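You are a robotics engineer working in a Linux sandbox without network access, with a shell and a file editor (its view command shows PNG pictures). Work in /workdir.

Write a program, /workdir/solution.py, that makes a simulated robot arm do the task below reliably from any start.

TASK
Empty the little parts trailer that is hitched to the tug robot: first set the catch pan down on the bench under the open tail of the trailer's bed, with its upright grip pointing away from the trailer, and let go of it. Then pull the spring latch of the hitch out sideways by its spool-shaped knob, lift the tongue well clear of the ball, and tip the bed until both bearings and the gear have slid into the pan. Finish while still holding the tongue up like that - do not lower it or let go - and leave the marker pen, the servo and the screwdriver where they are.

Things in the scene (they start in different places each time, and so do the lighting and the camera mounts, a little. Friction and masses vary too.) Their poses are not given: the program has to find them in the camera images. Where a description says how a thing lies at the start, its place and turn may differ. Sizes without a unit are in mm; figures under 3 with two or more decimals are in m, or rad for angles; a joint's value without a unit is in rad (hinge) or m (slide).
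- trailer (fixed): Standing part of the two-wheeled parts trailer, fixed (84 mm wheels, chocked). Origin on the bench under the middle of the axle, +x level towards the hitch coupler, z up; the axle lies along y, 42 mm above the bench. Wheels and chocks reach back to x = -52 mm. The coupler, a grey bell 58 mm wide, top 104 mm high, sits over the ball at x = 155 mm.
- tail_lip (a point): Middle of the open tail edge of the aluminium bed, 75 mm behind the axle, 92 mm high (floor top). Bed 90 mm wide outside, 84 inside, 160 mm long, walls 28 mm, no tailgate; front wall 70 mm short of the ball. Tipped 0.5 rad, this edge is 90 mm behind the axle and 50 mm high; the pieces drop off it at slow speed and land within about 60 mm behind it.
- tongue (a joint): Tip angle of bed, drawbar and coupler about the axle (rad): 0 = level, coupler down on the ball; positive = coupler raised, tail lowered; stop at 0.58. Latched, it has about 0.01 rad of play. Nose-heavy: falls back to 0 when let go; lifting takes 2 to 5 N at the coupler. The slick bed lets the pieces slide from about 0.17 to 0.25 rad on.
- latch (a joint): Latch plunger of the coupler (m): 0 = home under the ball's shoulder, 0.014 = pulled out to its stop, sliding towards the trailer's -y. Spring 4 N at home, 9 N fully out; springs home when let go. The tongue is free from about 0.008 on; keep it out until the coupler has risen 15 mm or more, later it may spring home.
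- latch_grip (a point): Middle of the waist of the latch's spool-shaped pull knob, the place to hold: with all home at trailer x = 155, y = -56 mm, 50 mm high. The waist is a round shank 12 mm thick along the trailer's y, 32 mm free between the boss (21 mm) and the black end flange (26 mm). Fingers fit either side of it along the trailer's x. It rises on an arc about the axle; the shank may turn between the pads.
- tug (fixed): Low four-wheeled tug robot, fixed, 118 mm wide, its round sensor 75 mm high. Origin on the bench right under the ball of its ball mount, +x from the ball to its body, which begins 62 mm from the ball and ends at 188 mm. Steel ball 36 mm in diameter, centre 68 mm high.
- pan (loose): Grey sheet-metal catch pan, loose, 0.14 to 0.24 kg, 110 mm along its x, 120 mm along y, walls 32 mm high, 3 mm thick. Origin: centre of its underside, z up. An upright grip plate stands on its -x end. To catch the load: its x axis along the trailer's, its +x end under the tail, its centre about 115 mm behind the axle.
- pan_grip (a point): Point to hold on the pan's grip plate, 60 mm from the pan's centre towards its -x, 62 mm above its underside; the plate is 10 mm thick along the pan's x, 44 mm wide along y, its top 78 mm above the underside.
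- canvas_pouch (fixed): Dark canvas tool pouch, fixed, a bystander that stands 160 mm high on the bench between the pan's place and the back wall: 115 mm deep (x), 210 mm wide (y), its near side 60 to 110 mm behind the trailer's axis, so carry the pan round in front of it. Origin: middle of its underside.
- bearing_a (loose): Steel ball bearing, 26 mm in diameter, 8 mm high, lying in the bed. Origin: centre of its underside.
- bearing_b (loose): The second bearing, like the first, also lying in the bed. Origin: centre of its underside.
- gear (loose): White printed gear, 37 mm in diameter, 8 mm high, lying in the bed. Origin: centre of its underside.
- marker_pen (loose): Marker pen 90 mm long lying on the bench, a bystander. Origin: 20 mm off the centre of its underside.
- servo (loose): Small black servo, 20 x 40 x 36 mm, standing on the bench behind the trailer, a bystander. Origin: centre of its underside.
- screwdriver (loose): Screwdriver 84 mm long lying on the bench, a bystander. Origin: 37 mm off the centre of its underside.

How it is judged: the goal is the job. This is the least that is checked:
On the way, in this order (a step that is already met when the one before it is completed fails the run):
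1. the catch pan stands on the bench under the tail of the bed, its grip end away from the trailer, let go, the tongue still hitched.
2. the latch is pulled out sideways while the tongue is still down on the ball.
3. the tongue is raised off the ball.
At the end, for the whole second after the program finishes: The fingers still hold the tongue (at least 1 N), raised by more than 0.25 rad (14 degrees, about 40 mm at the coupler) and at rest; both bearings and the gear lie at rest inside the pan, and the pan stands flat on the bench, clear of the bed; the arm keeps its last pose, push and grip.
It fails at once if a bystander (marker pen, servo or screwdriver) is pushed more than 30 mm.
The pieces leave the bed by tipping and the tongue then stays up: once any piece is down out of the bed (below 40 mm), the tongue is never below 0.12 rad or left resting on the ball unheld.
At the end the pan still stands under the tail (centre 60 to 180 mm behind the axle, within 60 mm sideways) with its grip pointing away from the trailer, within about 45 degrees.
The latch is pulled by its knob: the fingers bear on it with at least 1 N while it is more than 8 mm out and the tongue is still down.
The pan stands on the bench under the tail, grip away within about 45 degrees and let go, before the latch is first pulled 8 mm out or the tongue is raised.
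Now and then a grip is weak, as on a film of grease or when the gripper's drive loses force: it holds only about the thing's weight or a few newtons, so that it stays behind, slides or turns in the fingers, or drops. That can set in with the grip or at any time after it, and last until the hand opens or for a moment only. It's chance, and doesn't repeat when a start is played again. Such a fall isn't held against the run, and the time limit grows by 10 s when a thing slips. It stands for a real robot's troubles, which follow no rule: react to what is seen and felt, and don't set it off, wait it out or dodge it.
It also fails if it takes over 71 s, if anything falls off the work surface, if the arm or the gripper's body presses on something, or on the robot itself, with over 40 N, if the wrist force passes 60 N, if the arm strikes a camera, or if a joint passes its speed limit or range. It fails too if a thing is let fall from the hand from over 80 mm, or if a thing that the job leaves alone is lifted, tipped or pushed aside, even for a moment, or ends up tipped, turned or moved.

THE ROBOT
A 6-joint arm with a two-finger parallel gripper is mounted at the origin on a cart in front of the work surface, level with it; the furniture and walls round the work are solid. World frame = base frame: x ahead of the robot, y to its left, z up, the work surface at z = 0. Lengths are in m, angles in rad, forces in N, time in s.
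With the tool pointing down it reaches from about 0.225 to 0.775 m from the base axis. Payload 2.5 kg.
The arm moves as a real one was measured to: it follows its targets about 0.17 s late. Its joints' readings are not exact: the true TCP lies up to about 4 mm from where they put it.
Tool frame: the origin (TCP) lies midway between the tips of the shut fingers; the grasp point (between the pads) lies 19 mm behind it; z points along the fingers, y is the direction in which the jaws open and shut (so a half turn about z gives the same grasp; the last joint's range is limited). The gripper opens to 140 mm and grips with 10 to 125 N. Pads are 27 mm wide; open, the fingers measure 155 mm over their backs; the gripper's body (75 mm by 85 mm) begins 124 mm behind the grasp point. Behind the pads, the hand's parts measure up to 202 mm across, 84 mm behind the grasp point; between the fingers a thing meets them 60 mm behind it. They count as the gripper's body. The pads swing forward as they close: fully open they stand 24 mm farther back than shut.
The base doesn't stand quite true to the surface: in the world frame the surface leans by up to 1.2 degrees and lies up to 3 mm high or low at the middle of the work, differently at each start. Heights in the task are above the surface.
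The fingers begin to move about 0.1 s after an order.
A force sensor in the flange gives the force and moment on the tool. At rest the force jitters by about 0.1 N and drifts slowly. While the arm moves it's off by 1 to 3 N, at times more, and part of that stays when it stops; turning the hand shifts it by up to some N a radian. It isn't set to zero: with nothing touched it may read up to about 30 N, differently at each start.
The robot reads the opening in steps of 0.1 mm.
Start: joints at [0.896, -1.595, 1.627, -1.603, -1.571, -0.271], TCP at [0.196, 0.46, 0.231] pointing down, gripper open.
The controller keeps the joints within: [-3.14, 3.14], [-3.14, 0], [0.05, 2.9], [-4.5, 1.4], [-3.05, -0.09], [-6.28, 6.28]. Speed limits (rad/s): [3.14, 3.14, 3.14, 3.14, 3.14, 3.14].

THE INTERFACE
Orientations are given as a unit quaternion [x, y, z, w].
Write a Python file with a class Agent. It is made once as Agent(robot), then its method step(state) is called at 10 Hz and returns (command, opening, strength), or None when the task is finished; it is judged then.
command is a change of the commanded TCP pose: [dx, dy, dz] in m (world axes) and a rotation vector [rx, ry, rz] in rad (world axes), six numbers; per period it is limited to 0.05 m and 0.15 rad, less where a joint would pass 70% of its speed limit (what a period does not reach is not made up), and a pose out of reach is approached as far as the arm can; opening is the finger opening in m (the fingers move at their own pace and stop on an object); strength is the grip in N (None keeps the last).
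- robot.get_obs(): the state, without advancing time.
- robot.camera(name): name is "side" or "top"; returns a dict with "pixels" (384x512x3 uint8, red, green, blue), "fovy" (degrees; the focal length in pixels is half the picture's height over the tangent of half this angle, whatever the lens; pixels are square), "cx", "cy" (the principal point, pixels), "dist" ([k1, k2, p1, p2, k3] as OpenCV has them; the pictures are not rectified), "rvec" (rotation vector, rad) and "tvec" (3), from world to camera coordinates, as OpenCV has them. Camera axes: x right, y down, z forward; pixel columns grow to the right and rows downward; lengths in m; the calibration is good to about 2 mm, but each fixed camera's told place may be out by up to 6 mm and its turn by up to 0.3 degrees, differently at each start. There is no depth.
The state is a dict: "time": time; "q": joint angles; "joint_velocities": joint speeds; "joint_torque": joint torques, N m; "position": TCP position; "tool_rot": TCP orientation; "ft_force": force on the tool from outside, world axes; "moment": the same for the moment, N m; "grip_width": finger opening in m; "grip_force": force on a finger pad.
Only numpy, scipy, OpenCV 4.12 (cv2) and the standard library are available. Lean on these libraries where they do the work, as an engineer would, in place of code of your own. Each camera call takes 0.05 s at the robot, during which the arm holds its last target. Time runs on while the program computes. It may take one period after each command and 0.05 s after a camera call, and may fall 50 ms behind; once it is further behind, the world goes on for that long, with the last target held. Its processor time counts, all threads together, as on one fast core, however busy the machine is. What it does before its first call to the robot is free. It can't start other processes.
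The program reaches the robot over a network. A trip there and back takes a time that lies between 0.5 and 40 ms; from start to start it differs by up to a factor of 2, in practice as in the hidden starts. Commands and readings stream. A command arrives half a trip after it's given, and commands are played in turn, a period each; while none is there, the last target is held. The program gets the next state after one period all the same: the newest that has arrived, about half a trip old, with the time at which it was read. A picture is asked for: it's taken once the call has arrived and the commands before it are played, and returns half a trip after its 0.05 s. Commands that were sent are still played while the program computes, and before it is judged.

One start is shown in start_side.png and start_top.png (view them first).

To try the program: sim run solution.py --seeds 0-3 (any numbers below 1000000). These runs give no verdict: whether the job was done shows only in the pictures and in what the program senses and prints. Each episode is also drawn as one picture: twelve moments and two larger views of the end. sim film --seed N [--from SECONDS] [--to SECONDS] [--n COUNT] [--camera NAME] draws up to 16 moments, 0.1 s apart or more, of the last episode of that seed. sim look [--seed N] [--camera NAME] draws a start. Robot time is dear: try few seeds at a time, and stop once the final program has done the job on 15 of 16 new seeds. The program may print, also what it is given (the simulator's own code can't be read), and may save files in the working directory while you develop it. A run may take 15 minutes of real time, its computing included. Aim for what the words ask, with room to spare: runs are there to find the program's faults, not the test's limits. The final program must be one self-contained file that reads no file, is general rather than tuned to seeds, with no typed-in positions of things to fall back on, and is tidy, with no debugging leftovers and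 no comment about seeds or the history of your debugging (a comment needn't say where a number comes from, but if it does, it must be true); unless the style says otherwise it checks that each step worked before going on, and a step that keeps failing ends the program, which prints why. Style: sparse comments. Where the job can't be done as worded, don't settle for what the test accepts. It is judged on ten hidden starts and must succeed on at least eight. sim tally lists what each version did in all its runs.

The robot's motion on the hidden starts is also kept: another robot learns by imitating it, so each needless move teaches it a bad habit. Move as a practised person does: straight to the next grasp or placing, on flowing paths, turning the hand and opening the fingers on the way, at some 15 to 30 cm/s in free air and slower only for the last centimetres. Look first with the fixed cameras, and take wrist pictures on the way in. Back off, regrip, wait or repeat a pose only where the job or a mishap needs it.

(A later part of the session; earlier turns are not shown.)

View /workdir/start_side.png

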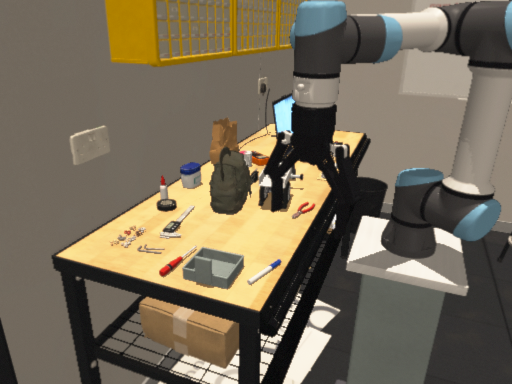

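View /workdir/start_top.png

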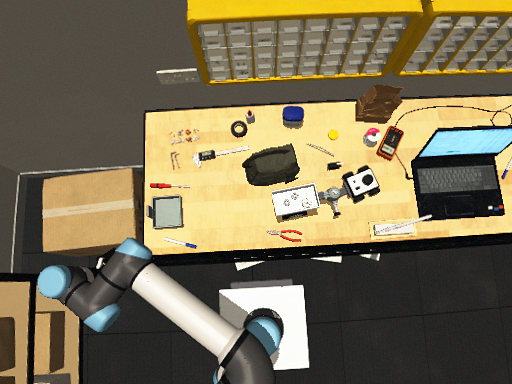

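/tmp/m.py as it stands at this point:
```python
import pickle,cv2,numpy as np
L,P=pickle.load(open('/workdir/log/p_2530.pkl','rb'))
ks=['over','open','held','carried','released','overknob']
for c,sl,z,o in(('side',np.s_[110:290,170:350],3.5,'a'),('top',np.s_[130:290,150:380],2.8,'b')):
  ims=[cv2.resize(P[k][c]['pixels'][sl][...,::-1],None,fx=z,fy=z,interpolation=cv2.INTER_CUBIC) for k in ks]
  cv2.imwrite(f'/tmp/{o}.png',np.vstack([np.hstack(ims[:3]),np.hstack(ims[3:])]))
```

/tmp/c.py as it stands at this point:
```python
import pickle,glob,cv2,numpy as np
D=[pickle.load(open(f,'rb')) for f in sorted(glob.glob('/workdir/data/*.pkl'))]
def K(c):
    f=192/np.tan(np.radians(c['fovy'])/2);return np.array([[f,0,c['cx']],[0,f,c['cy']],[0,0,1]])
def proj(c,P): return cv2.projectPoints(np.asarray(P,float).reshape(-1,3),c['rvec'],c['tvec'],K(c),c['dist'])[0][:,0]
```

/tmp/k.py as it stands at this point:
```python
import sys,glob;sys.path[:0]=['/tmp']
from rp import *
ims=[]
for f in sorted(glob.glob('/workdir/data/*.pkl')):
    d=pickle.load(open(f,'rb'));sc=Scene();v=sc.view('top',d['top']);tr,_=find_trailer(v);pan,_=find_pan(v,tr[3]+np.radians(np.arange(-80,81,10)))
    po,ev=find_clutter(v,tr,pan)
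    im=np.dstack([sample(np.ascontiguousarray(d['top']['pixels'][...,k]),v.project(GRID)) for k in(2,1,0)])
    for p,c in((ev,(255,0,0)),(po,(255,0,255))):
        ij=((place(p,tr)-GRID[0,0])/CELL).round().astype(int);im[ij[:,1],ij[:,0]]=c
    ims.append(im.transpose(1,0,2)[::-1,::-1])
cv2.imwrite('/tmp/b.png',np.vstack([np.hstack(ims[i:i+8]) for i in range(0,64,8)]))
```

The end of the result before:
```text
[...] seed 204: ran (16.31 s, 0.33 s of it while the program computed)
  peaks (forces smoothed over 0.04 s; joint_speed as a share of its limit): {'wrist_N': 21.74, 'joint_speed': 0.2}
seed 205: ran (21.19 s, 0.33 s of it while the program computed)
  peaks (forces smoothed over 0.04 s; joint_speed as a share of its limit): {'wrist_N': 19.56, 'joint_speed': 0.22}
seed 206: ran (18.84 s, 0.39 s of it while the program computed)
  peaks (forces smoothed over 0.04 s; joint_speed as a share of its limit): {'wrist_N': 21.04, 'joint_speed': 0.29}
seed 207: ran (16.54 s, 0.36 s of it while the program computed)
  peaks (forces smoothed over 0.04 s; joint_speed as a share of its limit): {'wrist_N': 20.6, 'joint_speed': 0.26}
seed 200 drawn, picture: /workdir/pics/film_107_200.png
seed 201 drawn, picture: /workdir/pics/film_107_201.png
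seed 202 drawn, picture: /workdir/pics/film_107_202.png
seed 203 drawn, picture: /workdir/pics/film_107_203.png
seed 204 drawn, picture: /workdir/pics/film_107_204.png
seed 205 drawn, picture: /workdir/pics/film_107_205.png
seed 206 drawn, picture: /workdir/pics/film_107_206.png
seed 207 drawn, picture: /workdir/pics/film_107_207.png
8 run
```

```bash
cd /workdir && cat /tmp/e.py; python3 -c "
import cv2; print(cv2.imread('pics/film_107_200.png').shape)"
```

View /workdir/pics/film_107_205.png

```text
import sys;sys.path[:0]=['/tmp']
from o import *
rows=[]
for n in sys.argv[1:]:
    L,P,x,N=pickle.load(open(f'/workdir/log/r_{n}.pkl','rb'));sc=Scene();sc.x=x;ims=[]
    for i in (-2,-1):
        t,nm,shot,st,_=P[i];v=sc.view(nm,shot)
        ims.append(draw(v,shot,[],place(mm(-50,0,60),sc.trailer()),(70,76) if nm=='side' else (86,76),4))
    im=np.hstack(ims);cv2.putText(im,n,(5,20),0,.7,(255,0,255),2);rows.append(im)
while len(rows)%3: rows.append(0*rows[0])
cv2.imwrite('/tmp/a.png',np.vstack([np.hstack(rows[i:i+3]) for i in range(0,len(rows),3)]))
(1125, 1200, 3)
```

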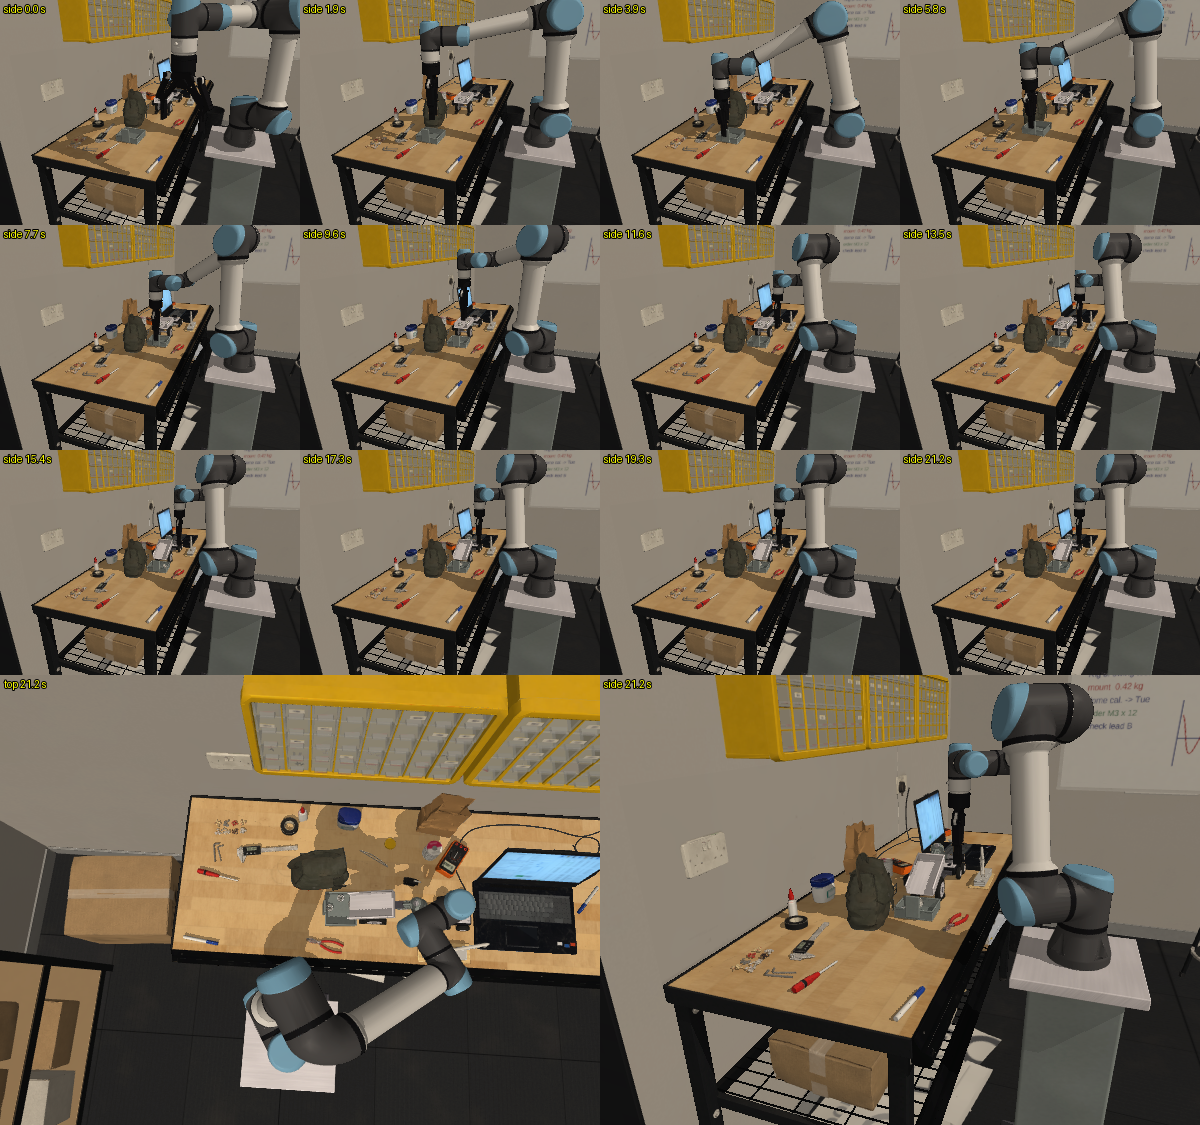

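```bash
cd /workdir && cat > /tmp/m.py <<'E'
import sys,cv2,glob,numpy as np
rows=[]
for s in sys.argv[1:]:
    f=sorted(glob.glob(f'/workdir/pics/film_*_{s}.png'),key=lambda p:int(p.split('_')[1]))[-1]
    im=cv2.imread(f)[675:]
    a=cv2.resize(im[175:295,285:435],None,fx=3.5,fy=3.5,interpolation=cv2.INTER_CUBIC)
    b=cv2.resize(im[160:280,865:985],None,fx=3.5,fy=3.5,interpolation=cv2.INTER_CUBIC)
    r=np.hstack([a,b]);cv2.putText(r,s,(5,22),0,.8,(255,0,255),2);rows.append(r)
if len(rows)%2: rows.append(0*rows[0])
cv2.imwrite('/tmp/a.png',np.vstack([np.hstack(rows[i:i+2]) for i in range(0,len(rows),2)]))
E
python3 /tmp/m.py 200 201 202 203 204 205 206 207
```

View /tmp/a.png

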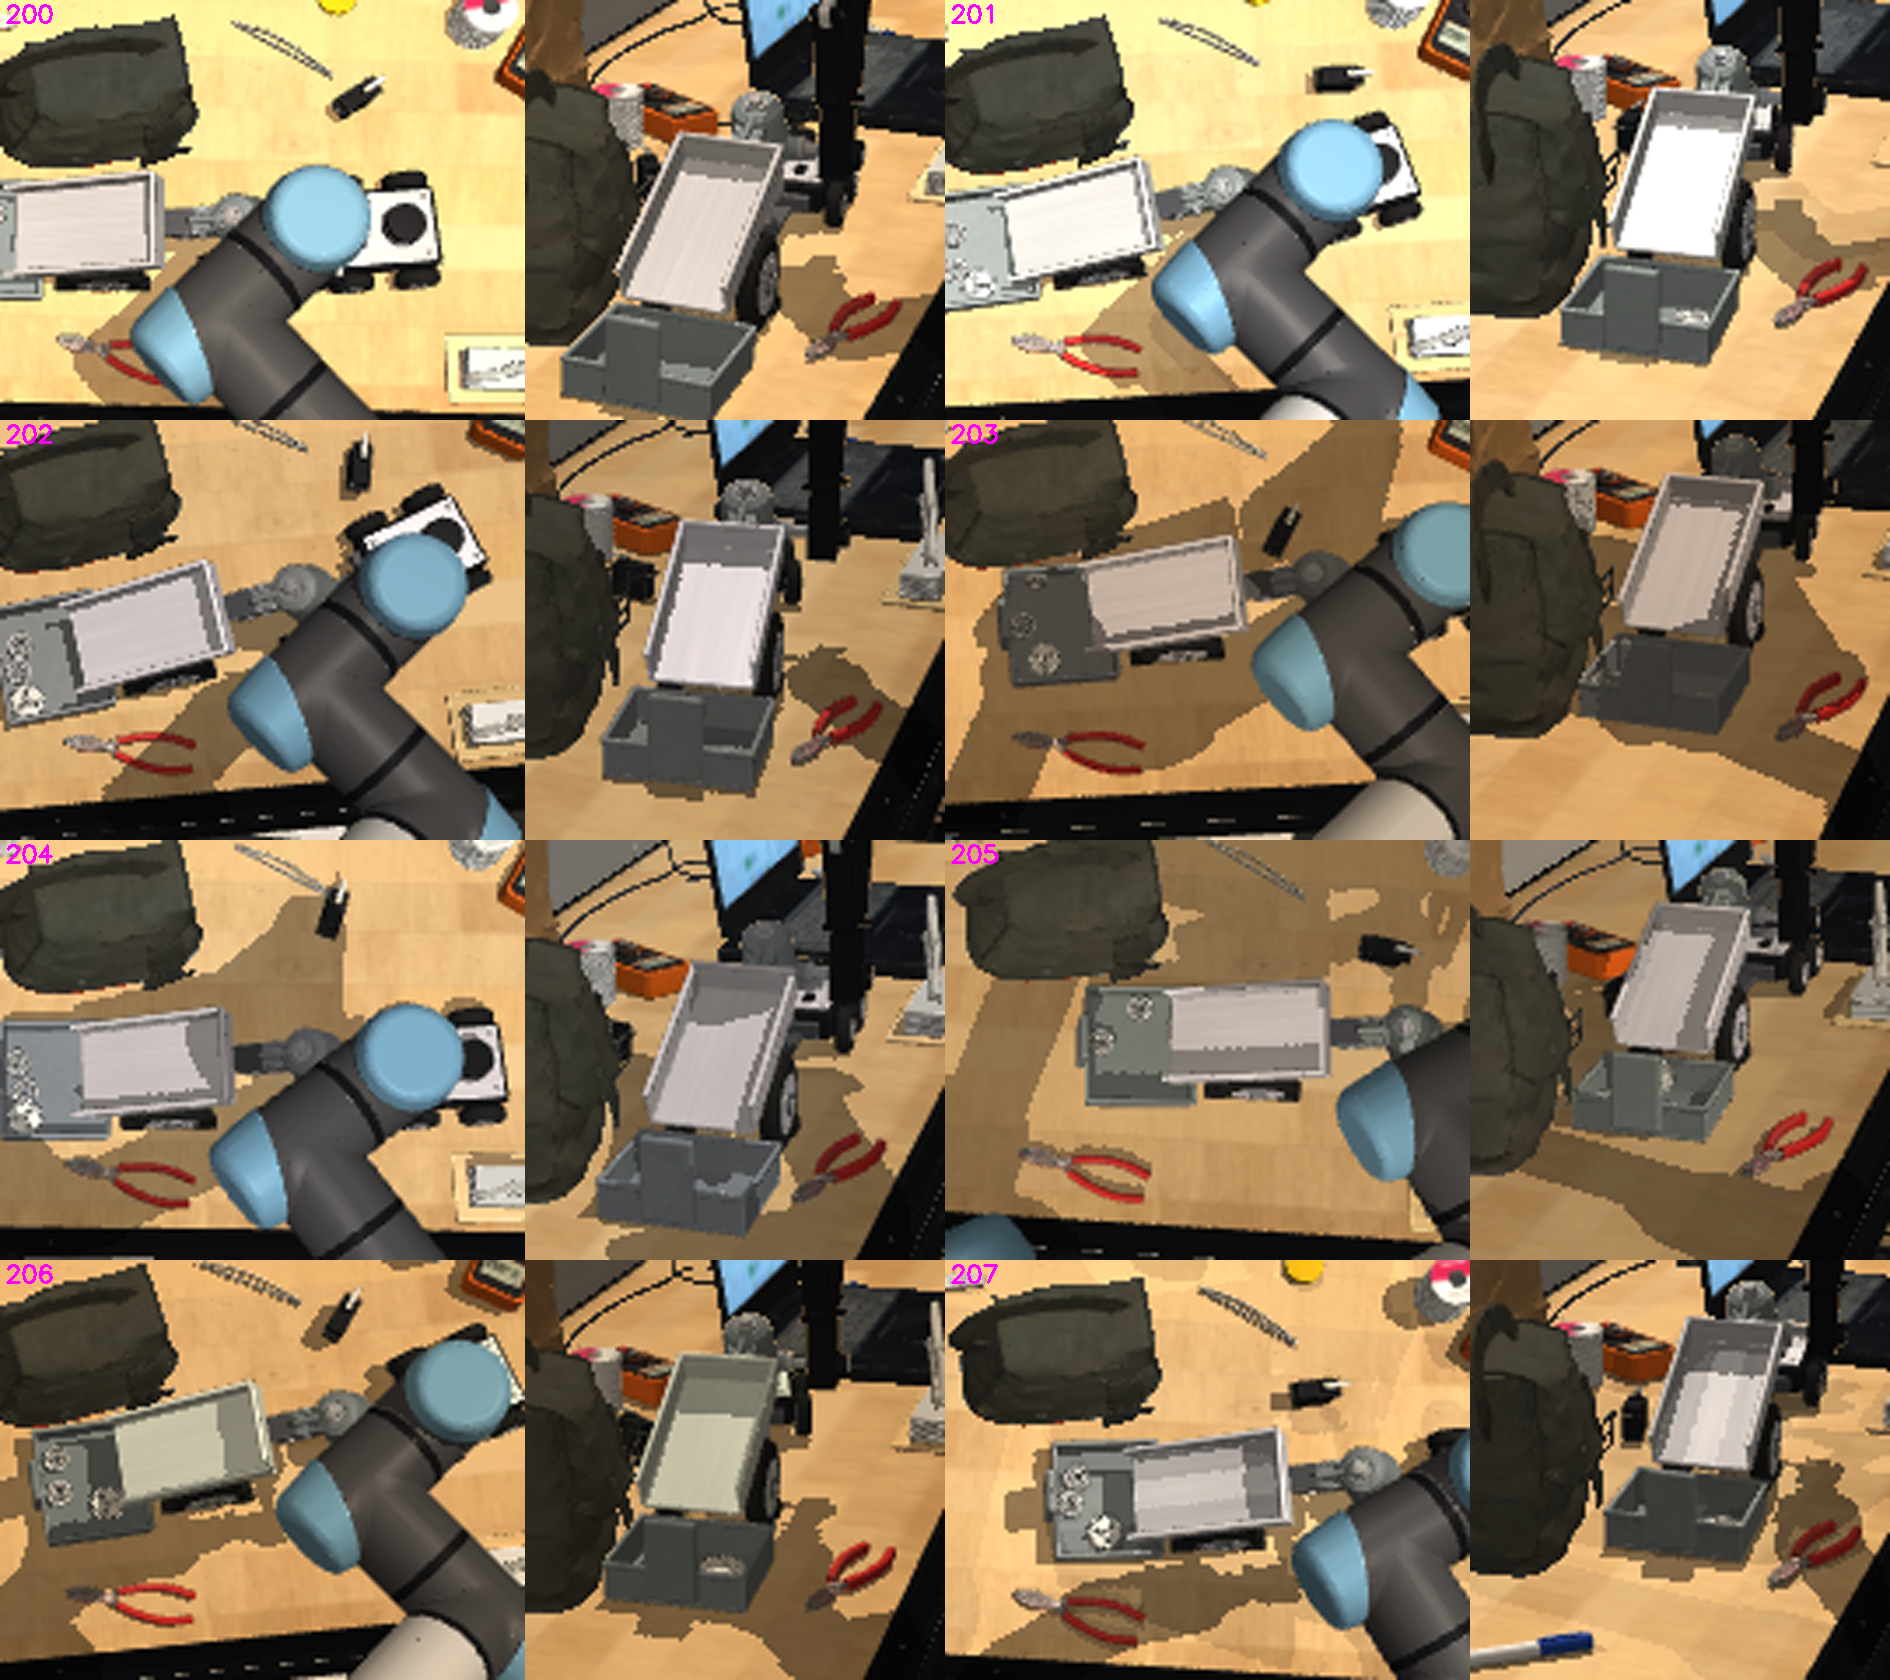

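```bash
cd /workdir && sed -i 's/175:295,285:435/175:295,245:395/; s/160:280,865:985/175:295,865:985/' /tmp/m.py && python3 /tmp/m.py 200 201 && sim film --seed 205 --from 15 --to 21.2 --n 12 --camera side; sim film --seed 206 --from 1.5 --to 10 --n 12 --camera side; sim run solution.py --seeds 208-215
```

View /tmp/a.png

```text
picture: /workdir/pics/part_2_205.png
picture: /workdir/pics/part_3_206.png
seed 208: ran (18.18 s, 0.36 s of it while the program computed)
  peaks (forces smoothed over 0.04 s; joint_speed as a share of its limit): {'wrist_N': 20.4, 'joint_speed': 0.21}
seed 209: ran (15.84 s, 0.4 s of it while the program computed)
  peaks (forces smoothed over 0.04 s; joint_speed as a share of its limit): {'wrist_N': 21.69, 'joint_speed': 0.21}
seed 210: ran (14.77 s, 0.38 s of it while the program computed)
  peaks (forces smoothed over 0.04 s; joint_speed as a share of its limit): {'wrist_N': 21.26, 'joint_speed': 0.29}
seed 211: ran (16.99 s, 0.35 s of it while the program computed)
  peaks (forces smoothed over 0.04 s; joint_speed as a share of its limit): {'wrist_N': 20.44, 'joint_speed': 0.21}
seed 212: ran (15.47 s, 0.3 s of it while the program computed)
  peaks (forces smoothed over 0.04 s; joint_speed as a share of its limit): {'wrist_N': 20.29, 'joint_speed': 0.24}
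seed 213: ran (15.78 s, 0.32 s of it while the program computed)
  peaks (forces smoothed over 0.04 s; joint_speed as a share of its limit): {'wrist_N': 19.68, 'joint_speed': 0.18}
seed 214: ran (16.13 s, 0.28 s of it while the program computed)
  peaks (forces smoothed over 0.04 s; joint_speed as a share of its limit): {'wrist_N': 18.83, 'joint_speed': 0.19}
seed 215: ran (16.17 s, 0.33 s of it while the program computed)
  peaks (forces smoothed over 0.04 s; joint_speed as a share of its limit): {'wrist_N': 19.41, 'joint_speed': 0.37}
seed 208 drawn, picture: /workdir/pics/film_115_208.png
seed 209 drawn, picture: /workdir/pics/film_115_209.png
seed 210 drawn, picture: /workdir/pics/film_115_210.png
seed 211 drawn, picture: /workdir/pics/film_115_211.png
seed 212 drawn, picture: /workdir/pics/film_115_212.png
seed 213 drawn, picture: /workdir/pics/film_115_213.png
seed 214 drawn, picture: /workdir/pics/film_115_214.png
seed 215 drawn, picture: /workdir/pics/film_115_215.png
8 run
```

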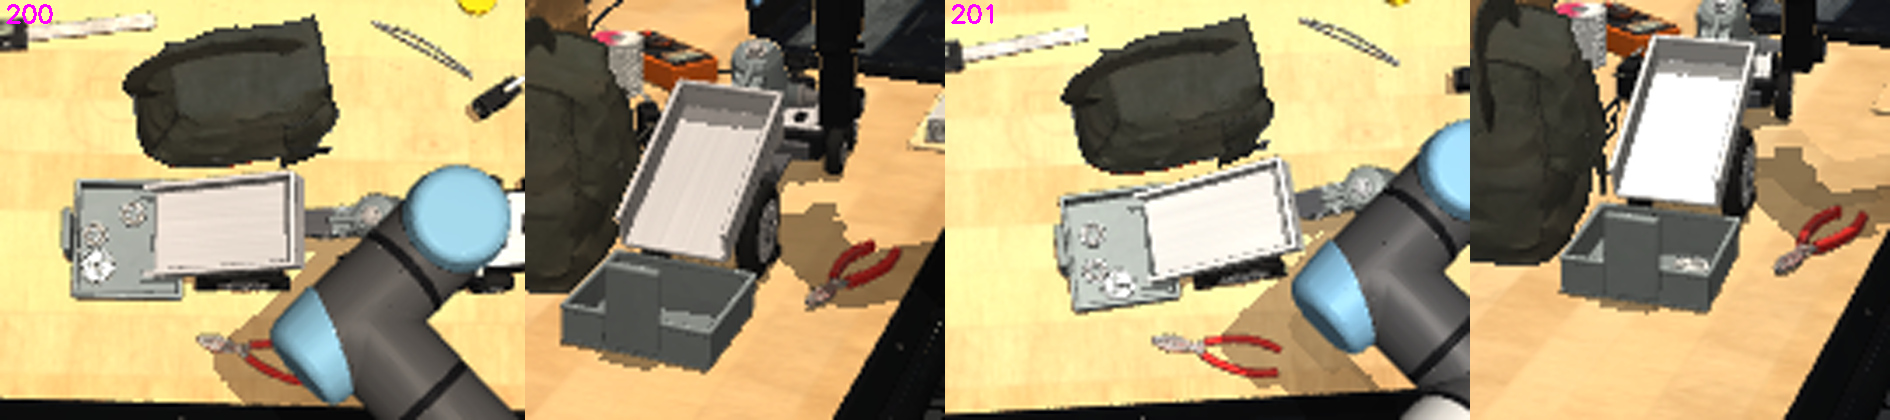

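```bash
cd /workdir && python3 /tmp/m.py 208 209 210 211 212 213 214 215
```

View /tmp/a.png

View /workdir/pics/part_2_205.png

View /workdir/pics/part_3_206.png

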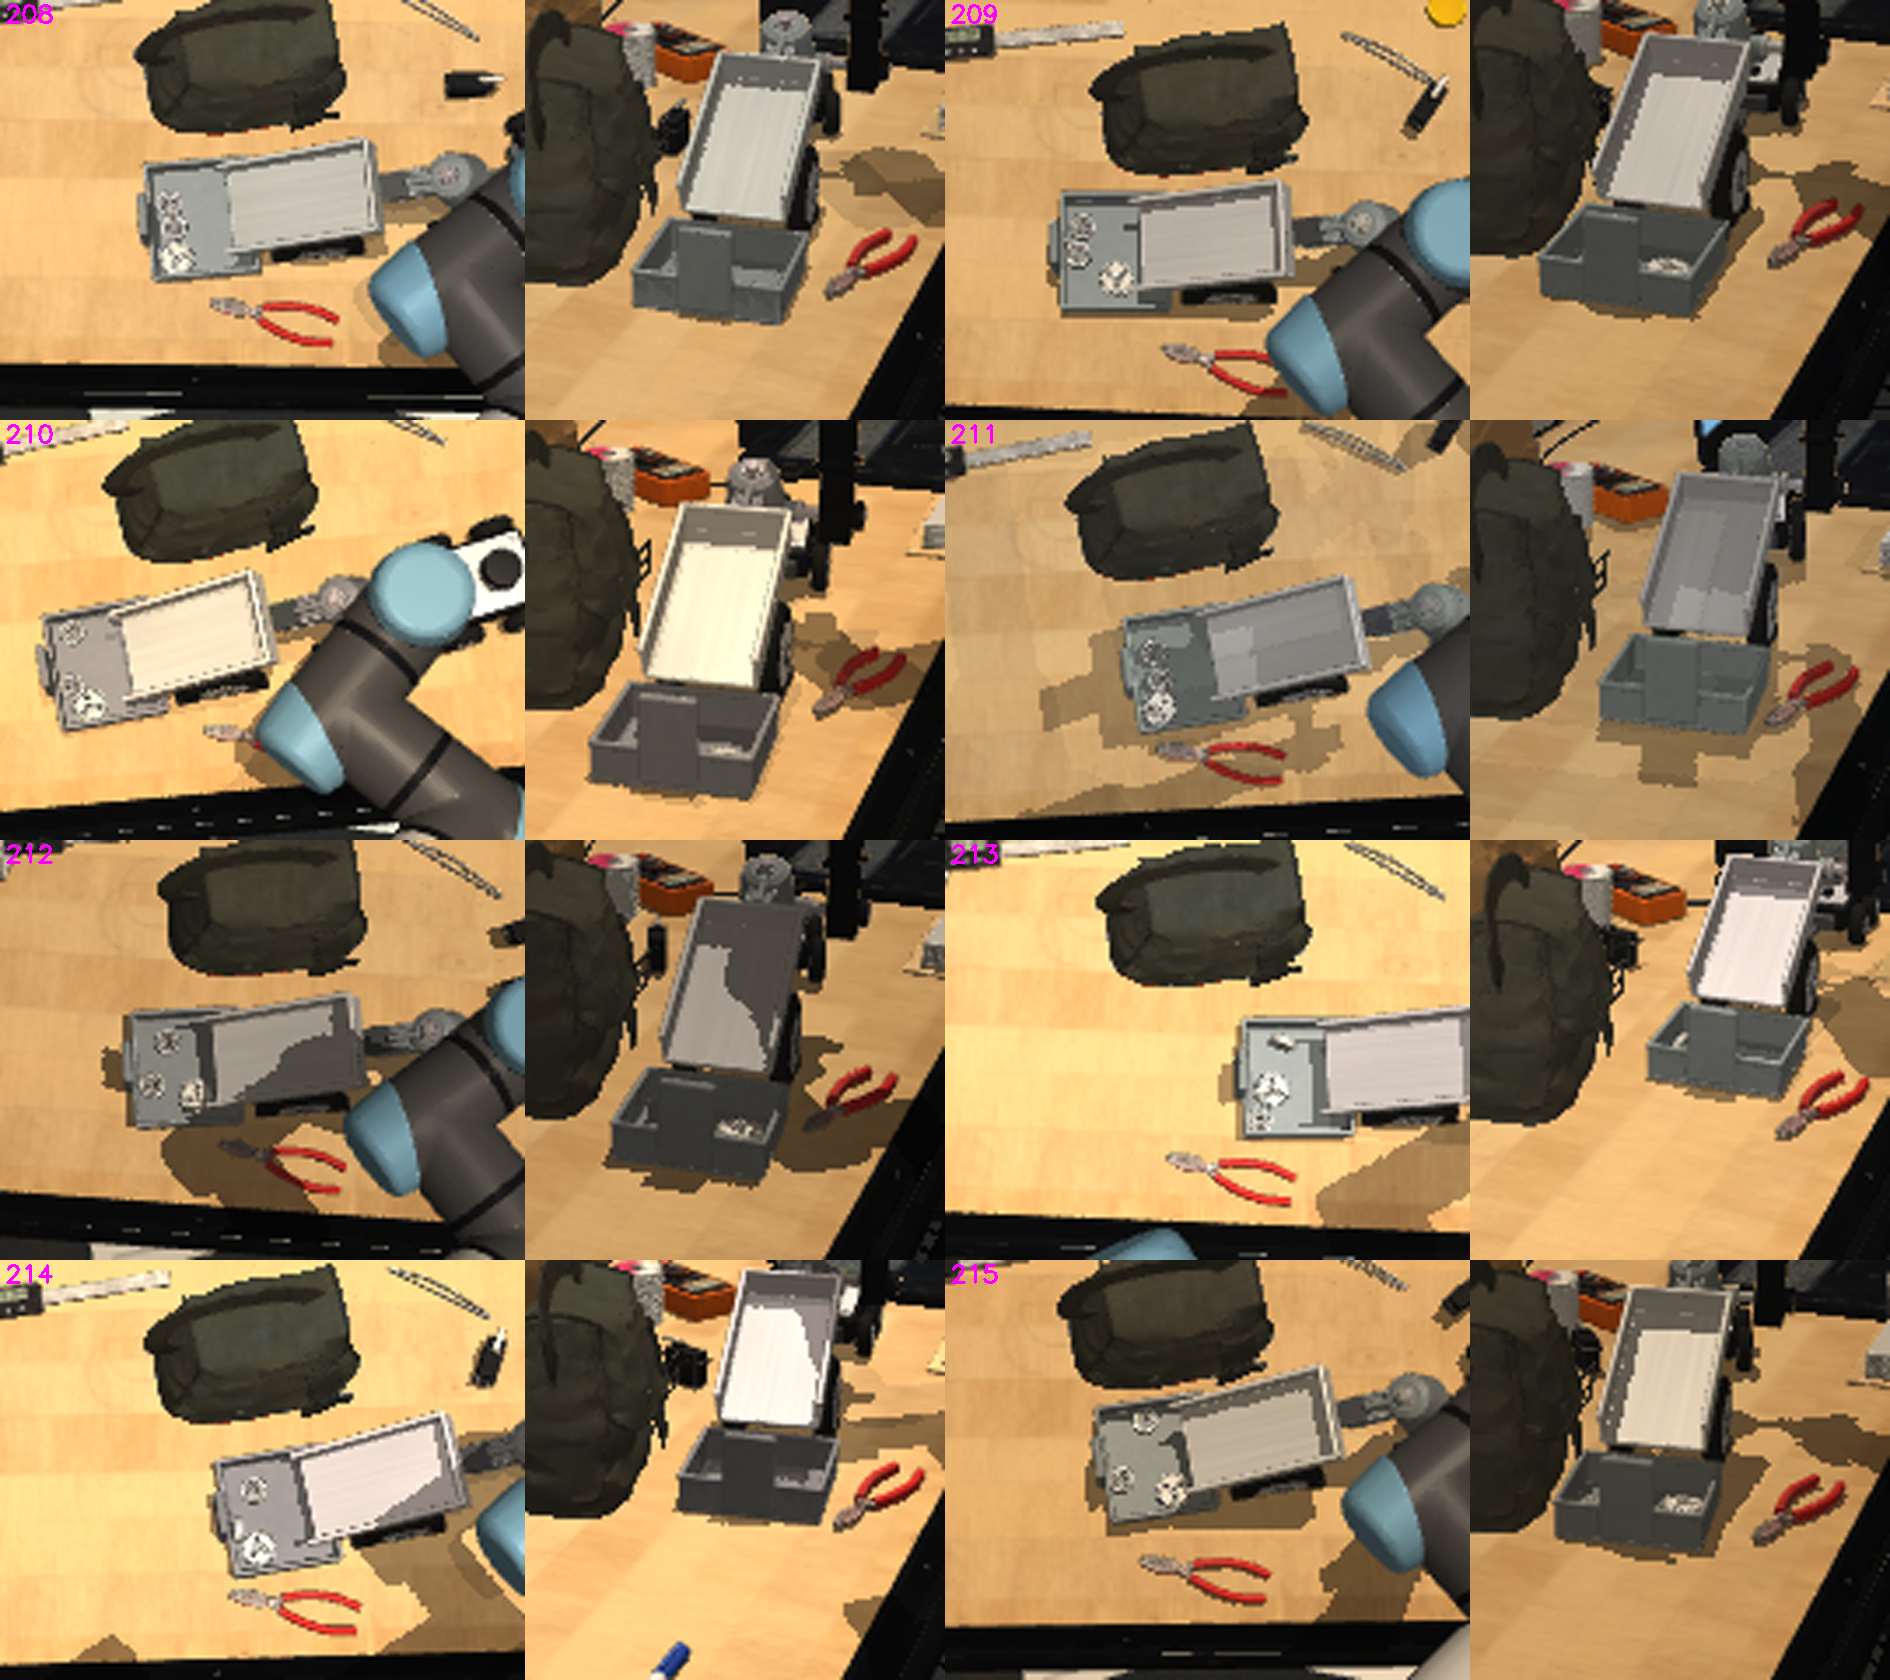

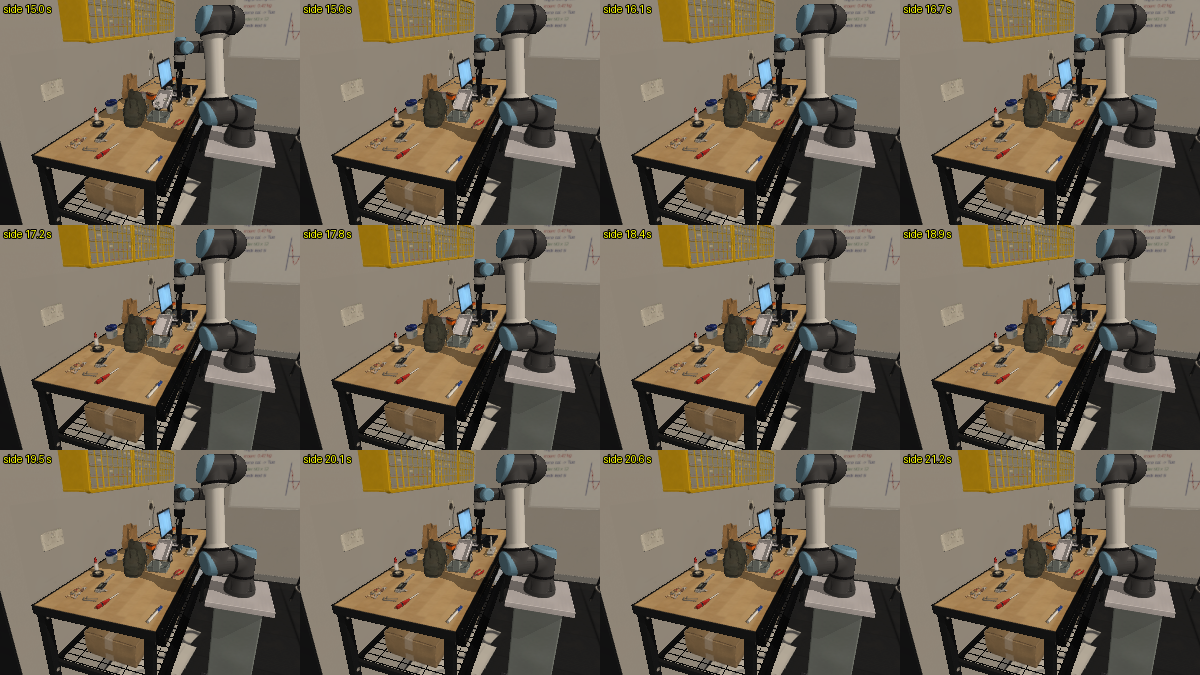

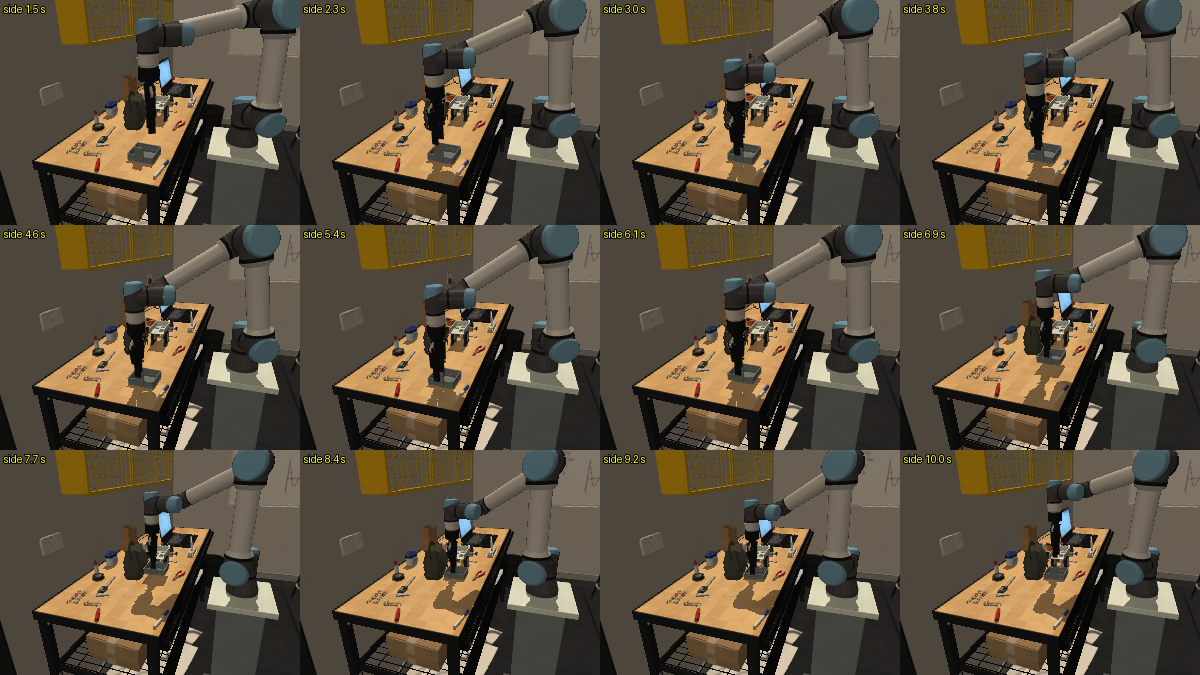

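```bash
cd /workdir && cat > /tmp/c.py <<'E'
import subprocess,cv2,numpy as np
T={200:15.62,201:15.61,202:16.27,203:15.27,204:16.31,205:21.19,206:18.84,207:16.54,208:18.18,209:15.84,210:14.77,211:16.99,212:15.47,213:15.78,214:16.13,215:16.17}
def film(s,a,b,cam,n=2):
    o=subprocess.run(f'sim film --seed {s} --from {a} --to {b} --n {n} --camera {cam}',shell=True,capture_output=True,text=True).stdout
    return cv2.imread(o.split()[-1])
for s in (205,213,214):
    for cam in('side','top'):
        im=film(s,round(T[s]-1,1),T[s],cam); print(s,cam,im.shape); cv2.imwrite(f'/tmp/f_{s}_{cam}.png',im)
for s in T:
    cv2.imwrite(f'/tmp/b_{s}.png',film(s,0,T[s],'side'))
E
python3 /tmp/c.py; sim film --seed 208 --from 1.5 --to 13 --n 16 --camera side
```

```text
205 side (450, 1200, 3)
205 top (450, 1200, 3)
213 side (450, 1200, 3)
213 top (450, 1200, 3)
214 side (450, 1200, 3)
214 top (450, 1200, 3)
picture: /workdir/pics/part_26_208.png
```

```bash
cd /workdir && cat > /tmp/d.py <<'E'
import cv2,numpy as np
rows=[]
for s in (205,213,214):
    r=[]
    for cam,(y,x) in (('side',(185,285)),('top',(195,290))):
        im=cv2.imread(f'/tmp/f_{s}_{cam}.png');a,b=im[:,:600],im[:,600:]
        d=np.abs(a.astype(int)-b).max(2)[y:y+75,x:x+90]
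        print(s,cam,(d>20).sum(),d.max())
        r+=[cv2.resize(i[y:y+75,x:x+90],None,fx=5,fy=5,interpolation=cv2.INTER_CUBIC) for i in (a,b)]
    rows.append(np.hstack(r))
cv2.imwrite('/tmp/a.png',np.vstack(rows))
t=[]
for s in range(200,216):
    im=cv2.imread(f'/tmp/b_{s}.png');o=cv2.addWeighted(im[:,:600],.5,im[:,600:],.5,0)[170:390,60:420].copy()
    o=cv2.resize(o,None,fx=1.3,fy=1.3);cv2.putText(o,str(s),(5,22),0,.7,(255,0,255),2);t.append(o)
cv2.imwrite('/tmp/b.png',np.vstack([np.hstack(t[i:i+4]) for i in range(0,16,4)]))
E
python3 /tmp/d.py
```

View /tmp/a.png

View /tmp/b.png

View /workdir/pics/part_26_208.png

```text
205 side 3 34
205 top 0 15
213 side 0 6
213 top 0 1
214 side 0 5
214 top 0 5
```

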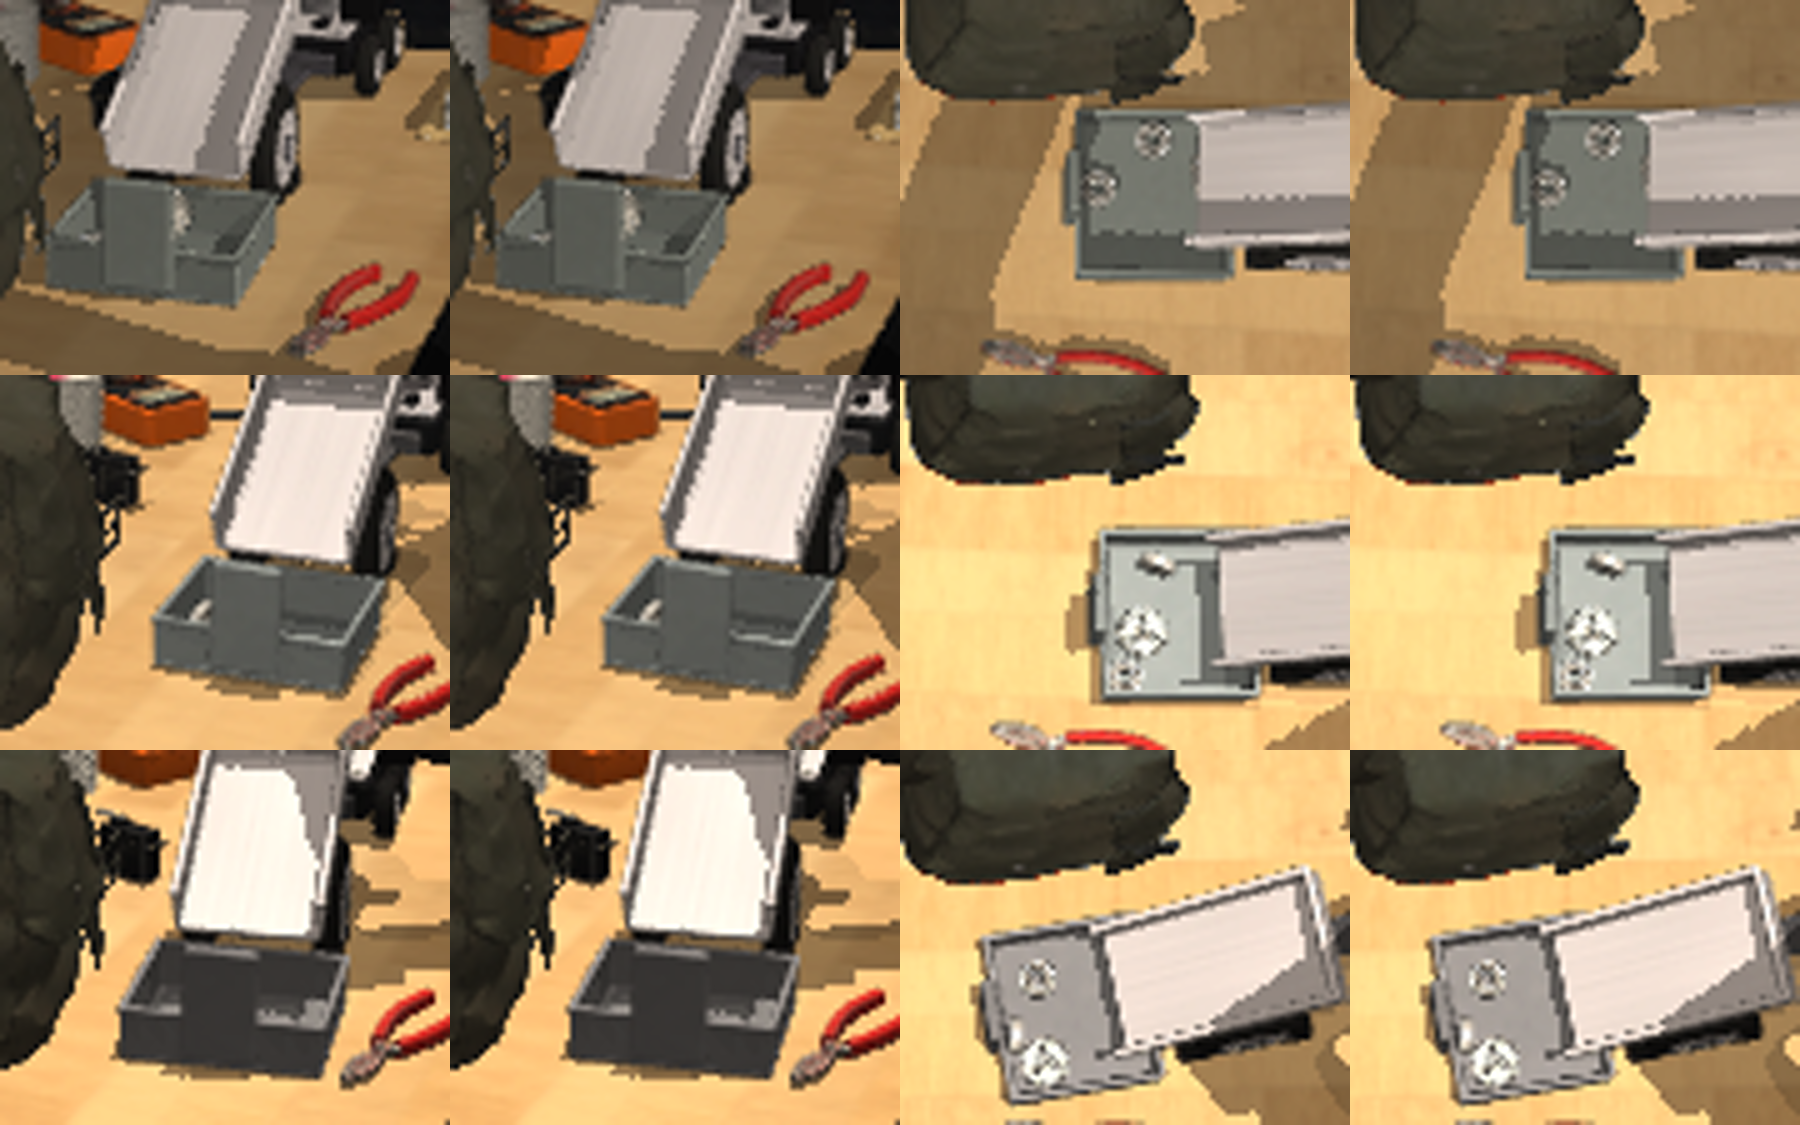

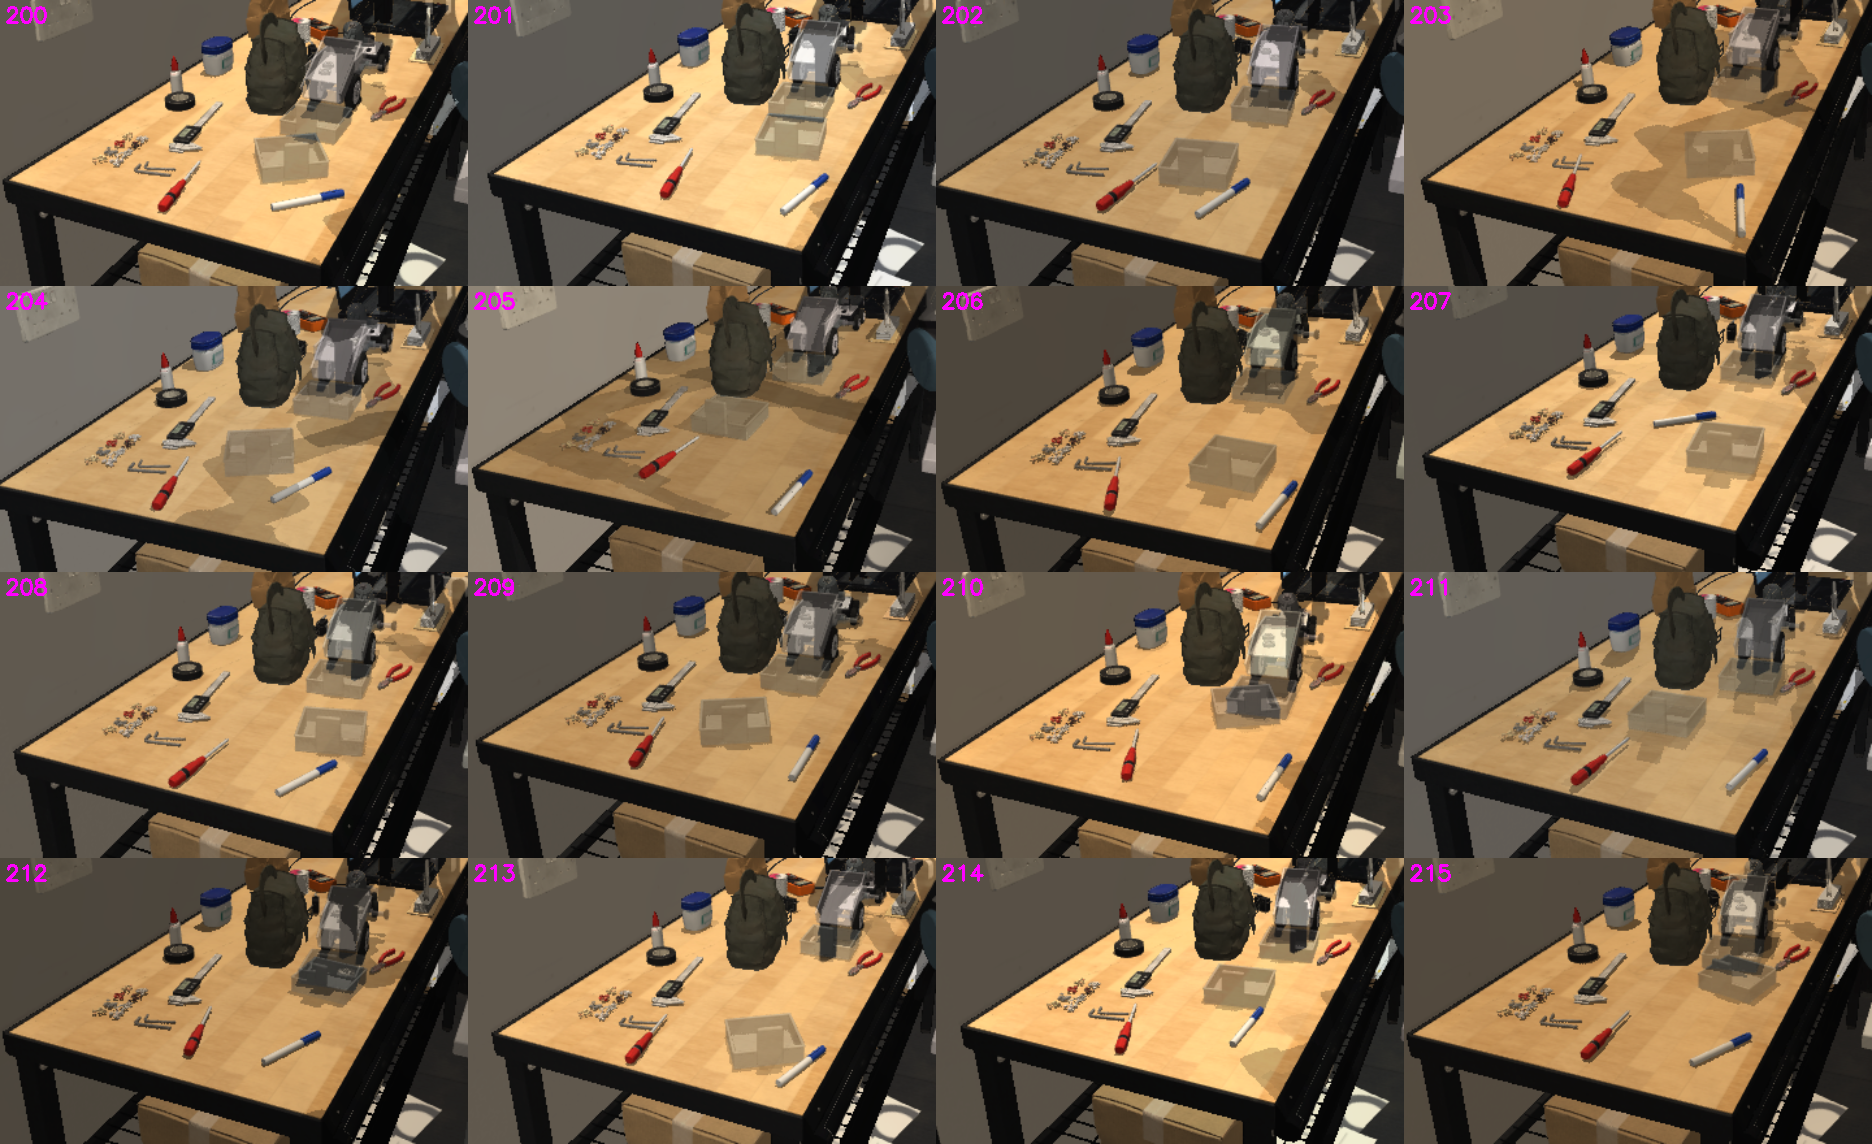

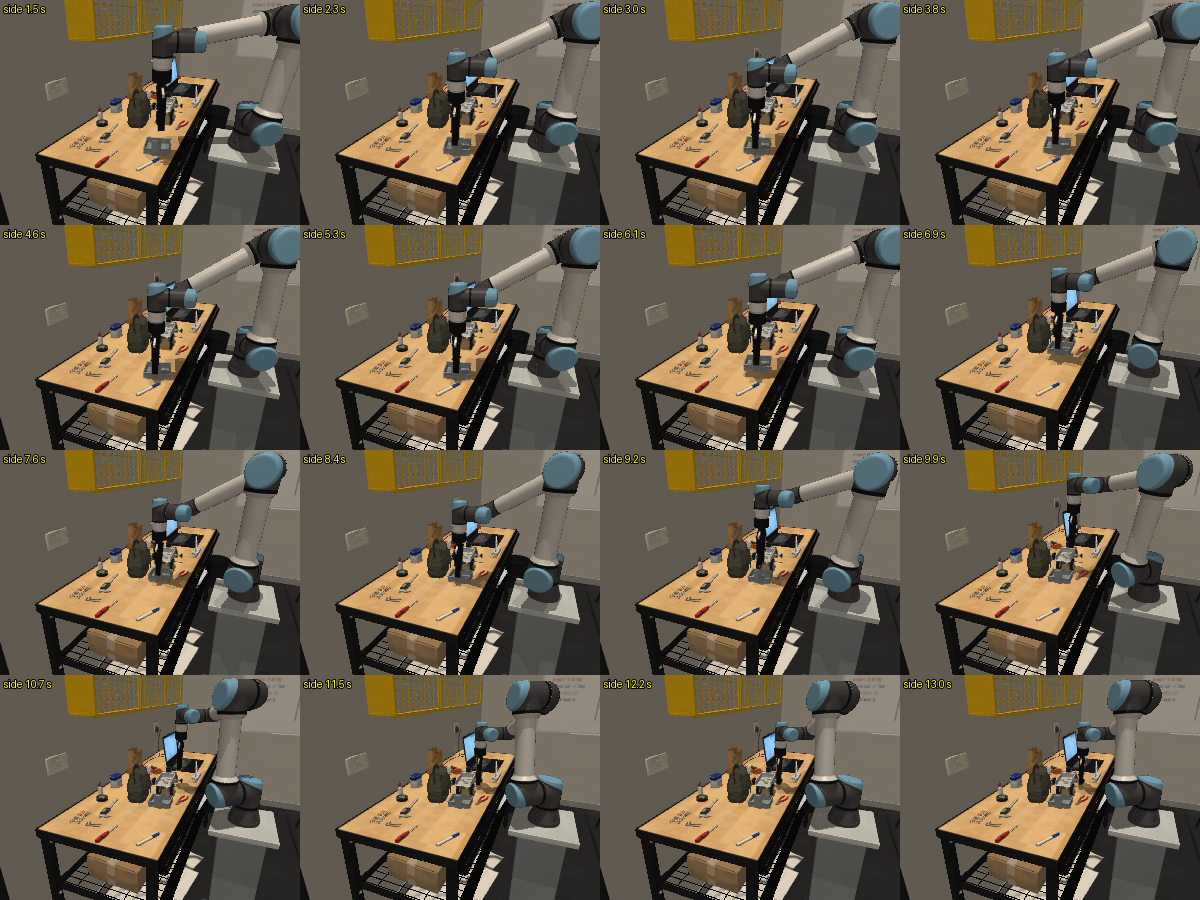

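```bash
cd /workdir && sim tally | tail -30; grep -nE "open\(|print\(|seed|pickle|debug" solution.py; mkdir -p dev && mv dev.py devtail.py inject.py log dev/ 2>/dev/null; ls
```

```text
versions 1-8: 48 runs
version 9, dev_s8.py: 1 runs, on seeds 17; peak wrist force 0 N, highest fall 0 mm, largest shift of a thing to be left alone 0 mm
version 10, dev_s15.py: 1 runs, on seeds 18; peak wrist force 25 N, highest fall 30 mm, largest shift of a thing to be left alone 0 mm
version 11, dev_s23.py: 1 runs, on seeds 19; peak wrist force 21 N, highest fall 34 mm, largest shift of a thing to be left alone 0 mm
version 12, grab.py: 40 runs, on seeds 100-139; peak wrist force 0 N, highest fall 0 mm, largest shift of a thing to be left alone 0 mm
version 13, dev_s8.py: 1 runs, on seeds 132; peak wrist force 36 N, highest fall 0 mm, largest shift of a thing to be left alone 0 mm
version 14, dev_s15.py: 1 runs, on seeds 102; peak wrist force 25 N, highest fall 38 mm, largest shift of a thing to be left alone 0 mm
version 15, dev_s23.py: 1 runs, on seeds 21; peak wrist force 20 N, highest fall 32 mm, largest shift of a thing to be left alone 0 mm
version 16, dev.py: 2 runs, on seeds 101,132; peak wrist force 20 N, highest fall 32 mm, largest shift of a thing to be left alone 0 mm
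version 17, dev_s8.py: 1 runs, on seeds 114; peak wrist force 20 N, highest fall 36 mm, largest shift of a thing to be left alone 0 mm
version 18, dev_s15.py: 1 runs, on seeds 17; peak wrist force 19 N, highest fall 46 mm, largest shift of a thing to be left alone 0 mm
version 19, dev_s23.py: 1 runs, on seeds 126; peak wrist force 33 N, highest fall 30 mm, largest shift of a thing to be left alone 0 mm
version 20, solution.py as it stands: 16 runs, on seeds 200-215; peak wrist force 23 N, highest fall 38 mm, largest shift of a thing to be left alone 0 mm
471:            print("Stopped:", failure)
data
dev
dev_12.py
dev_17.py
dev_4.py
dev_s15.py
dev_s23.py
dev_s8.py
grab.py
pics
probe.py
probe_body.py
solution.py
start_side.png
start_top.png
tip_probe.py
touch_probe.py
vis.py
```

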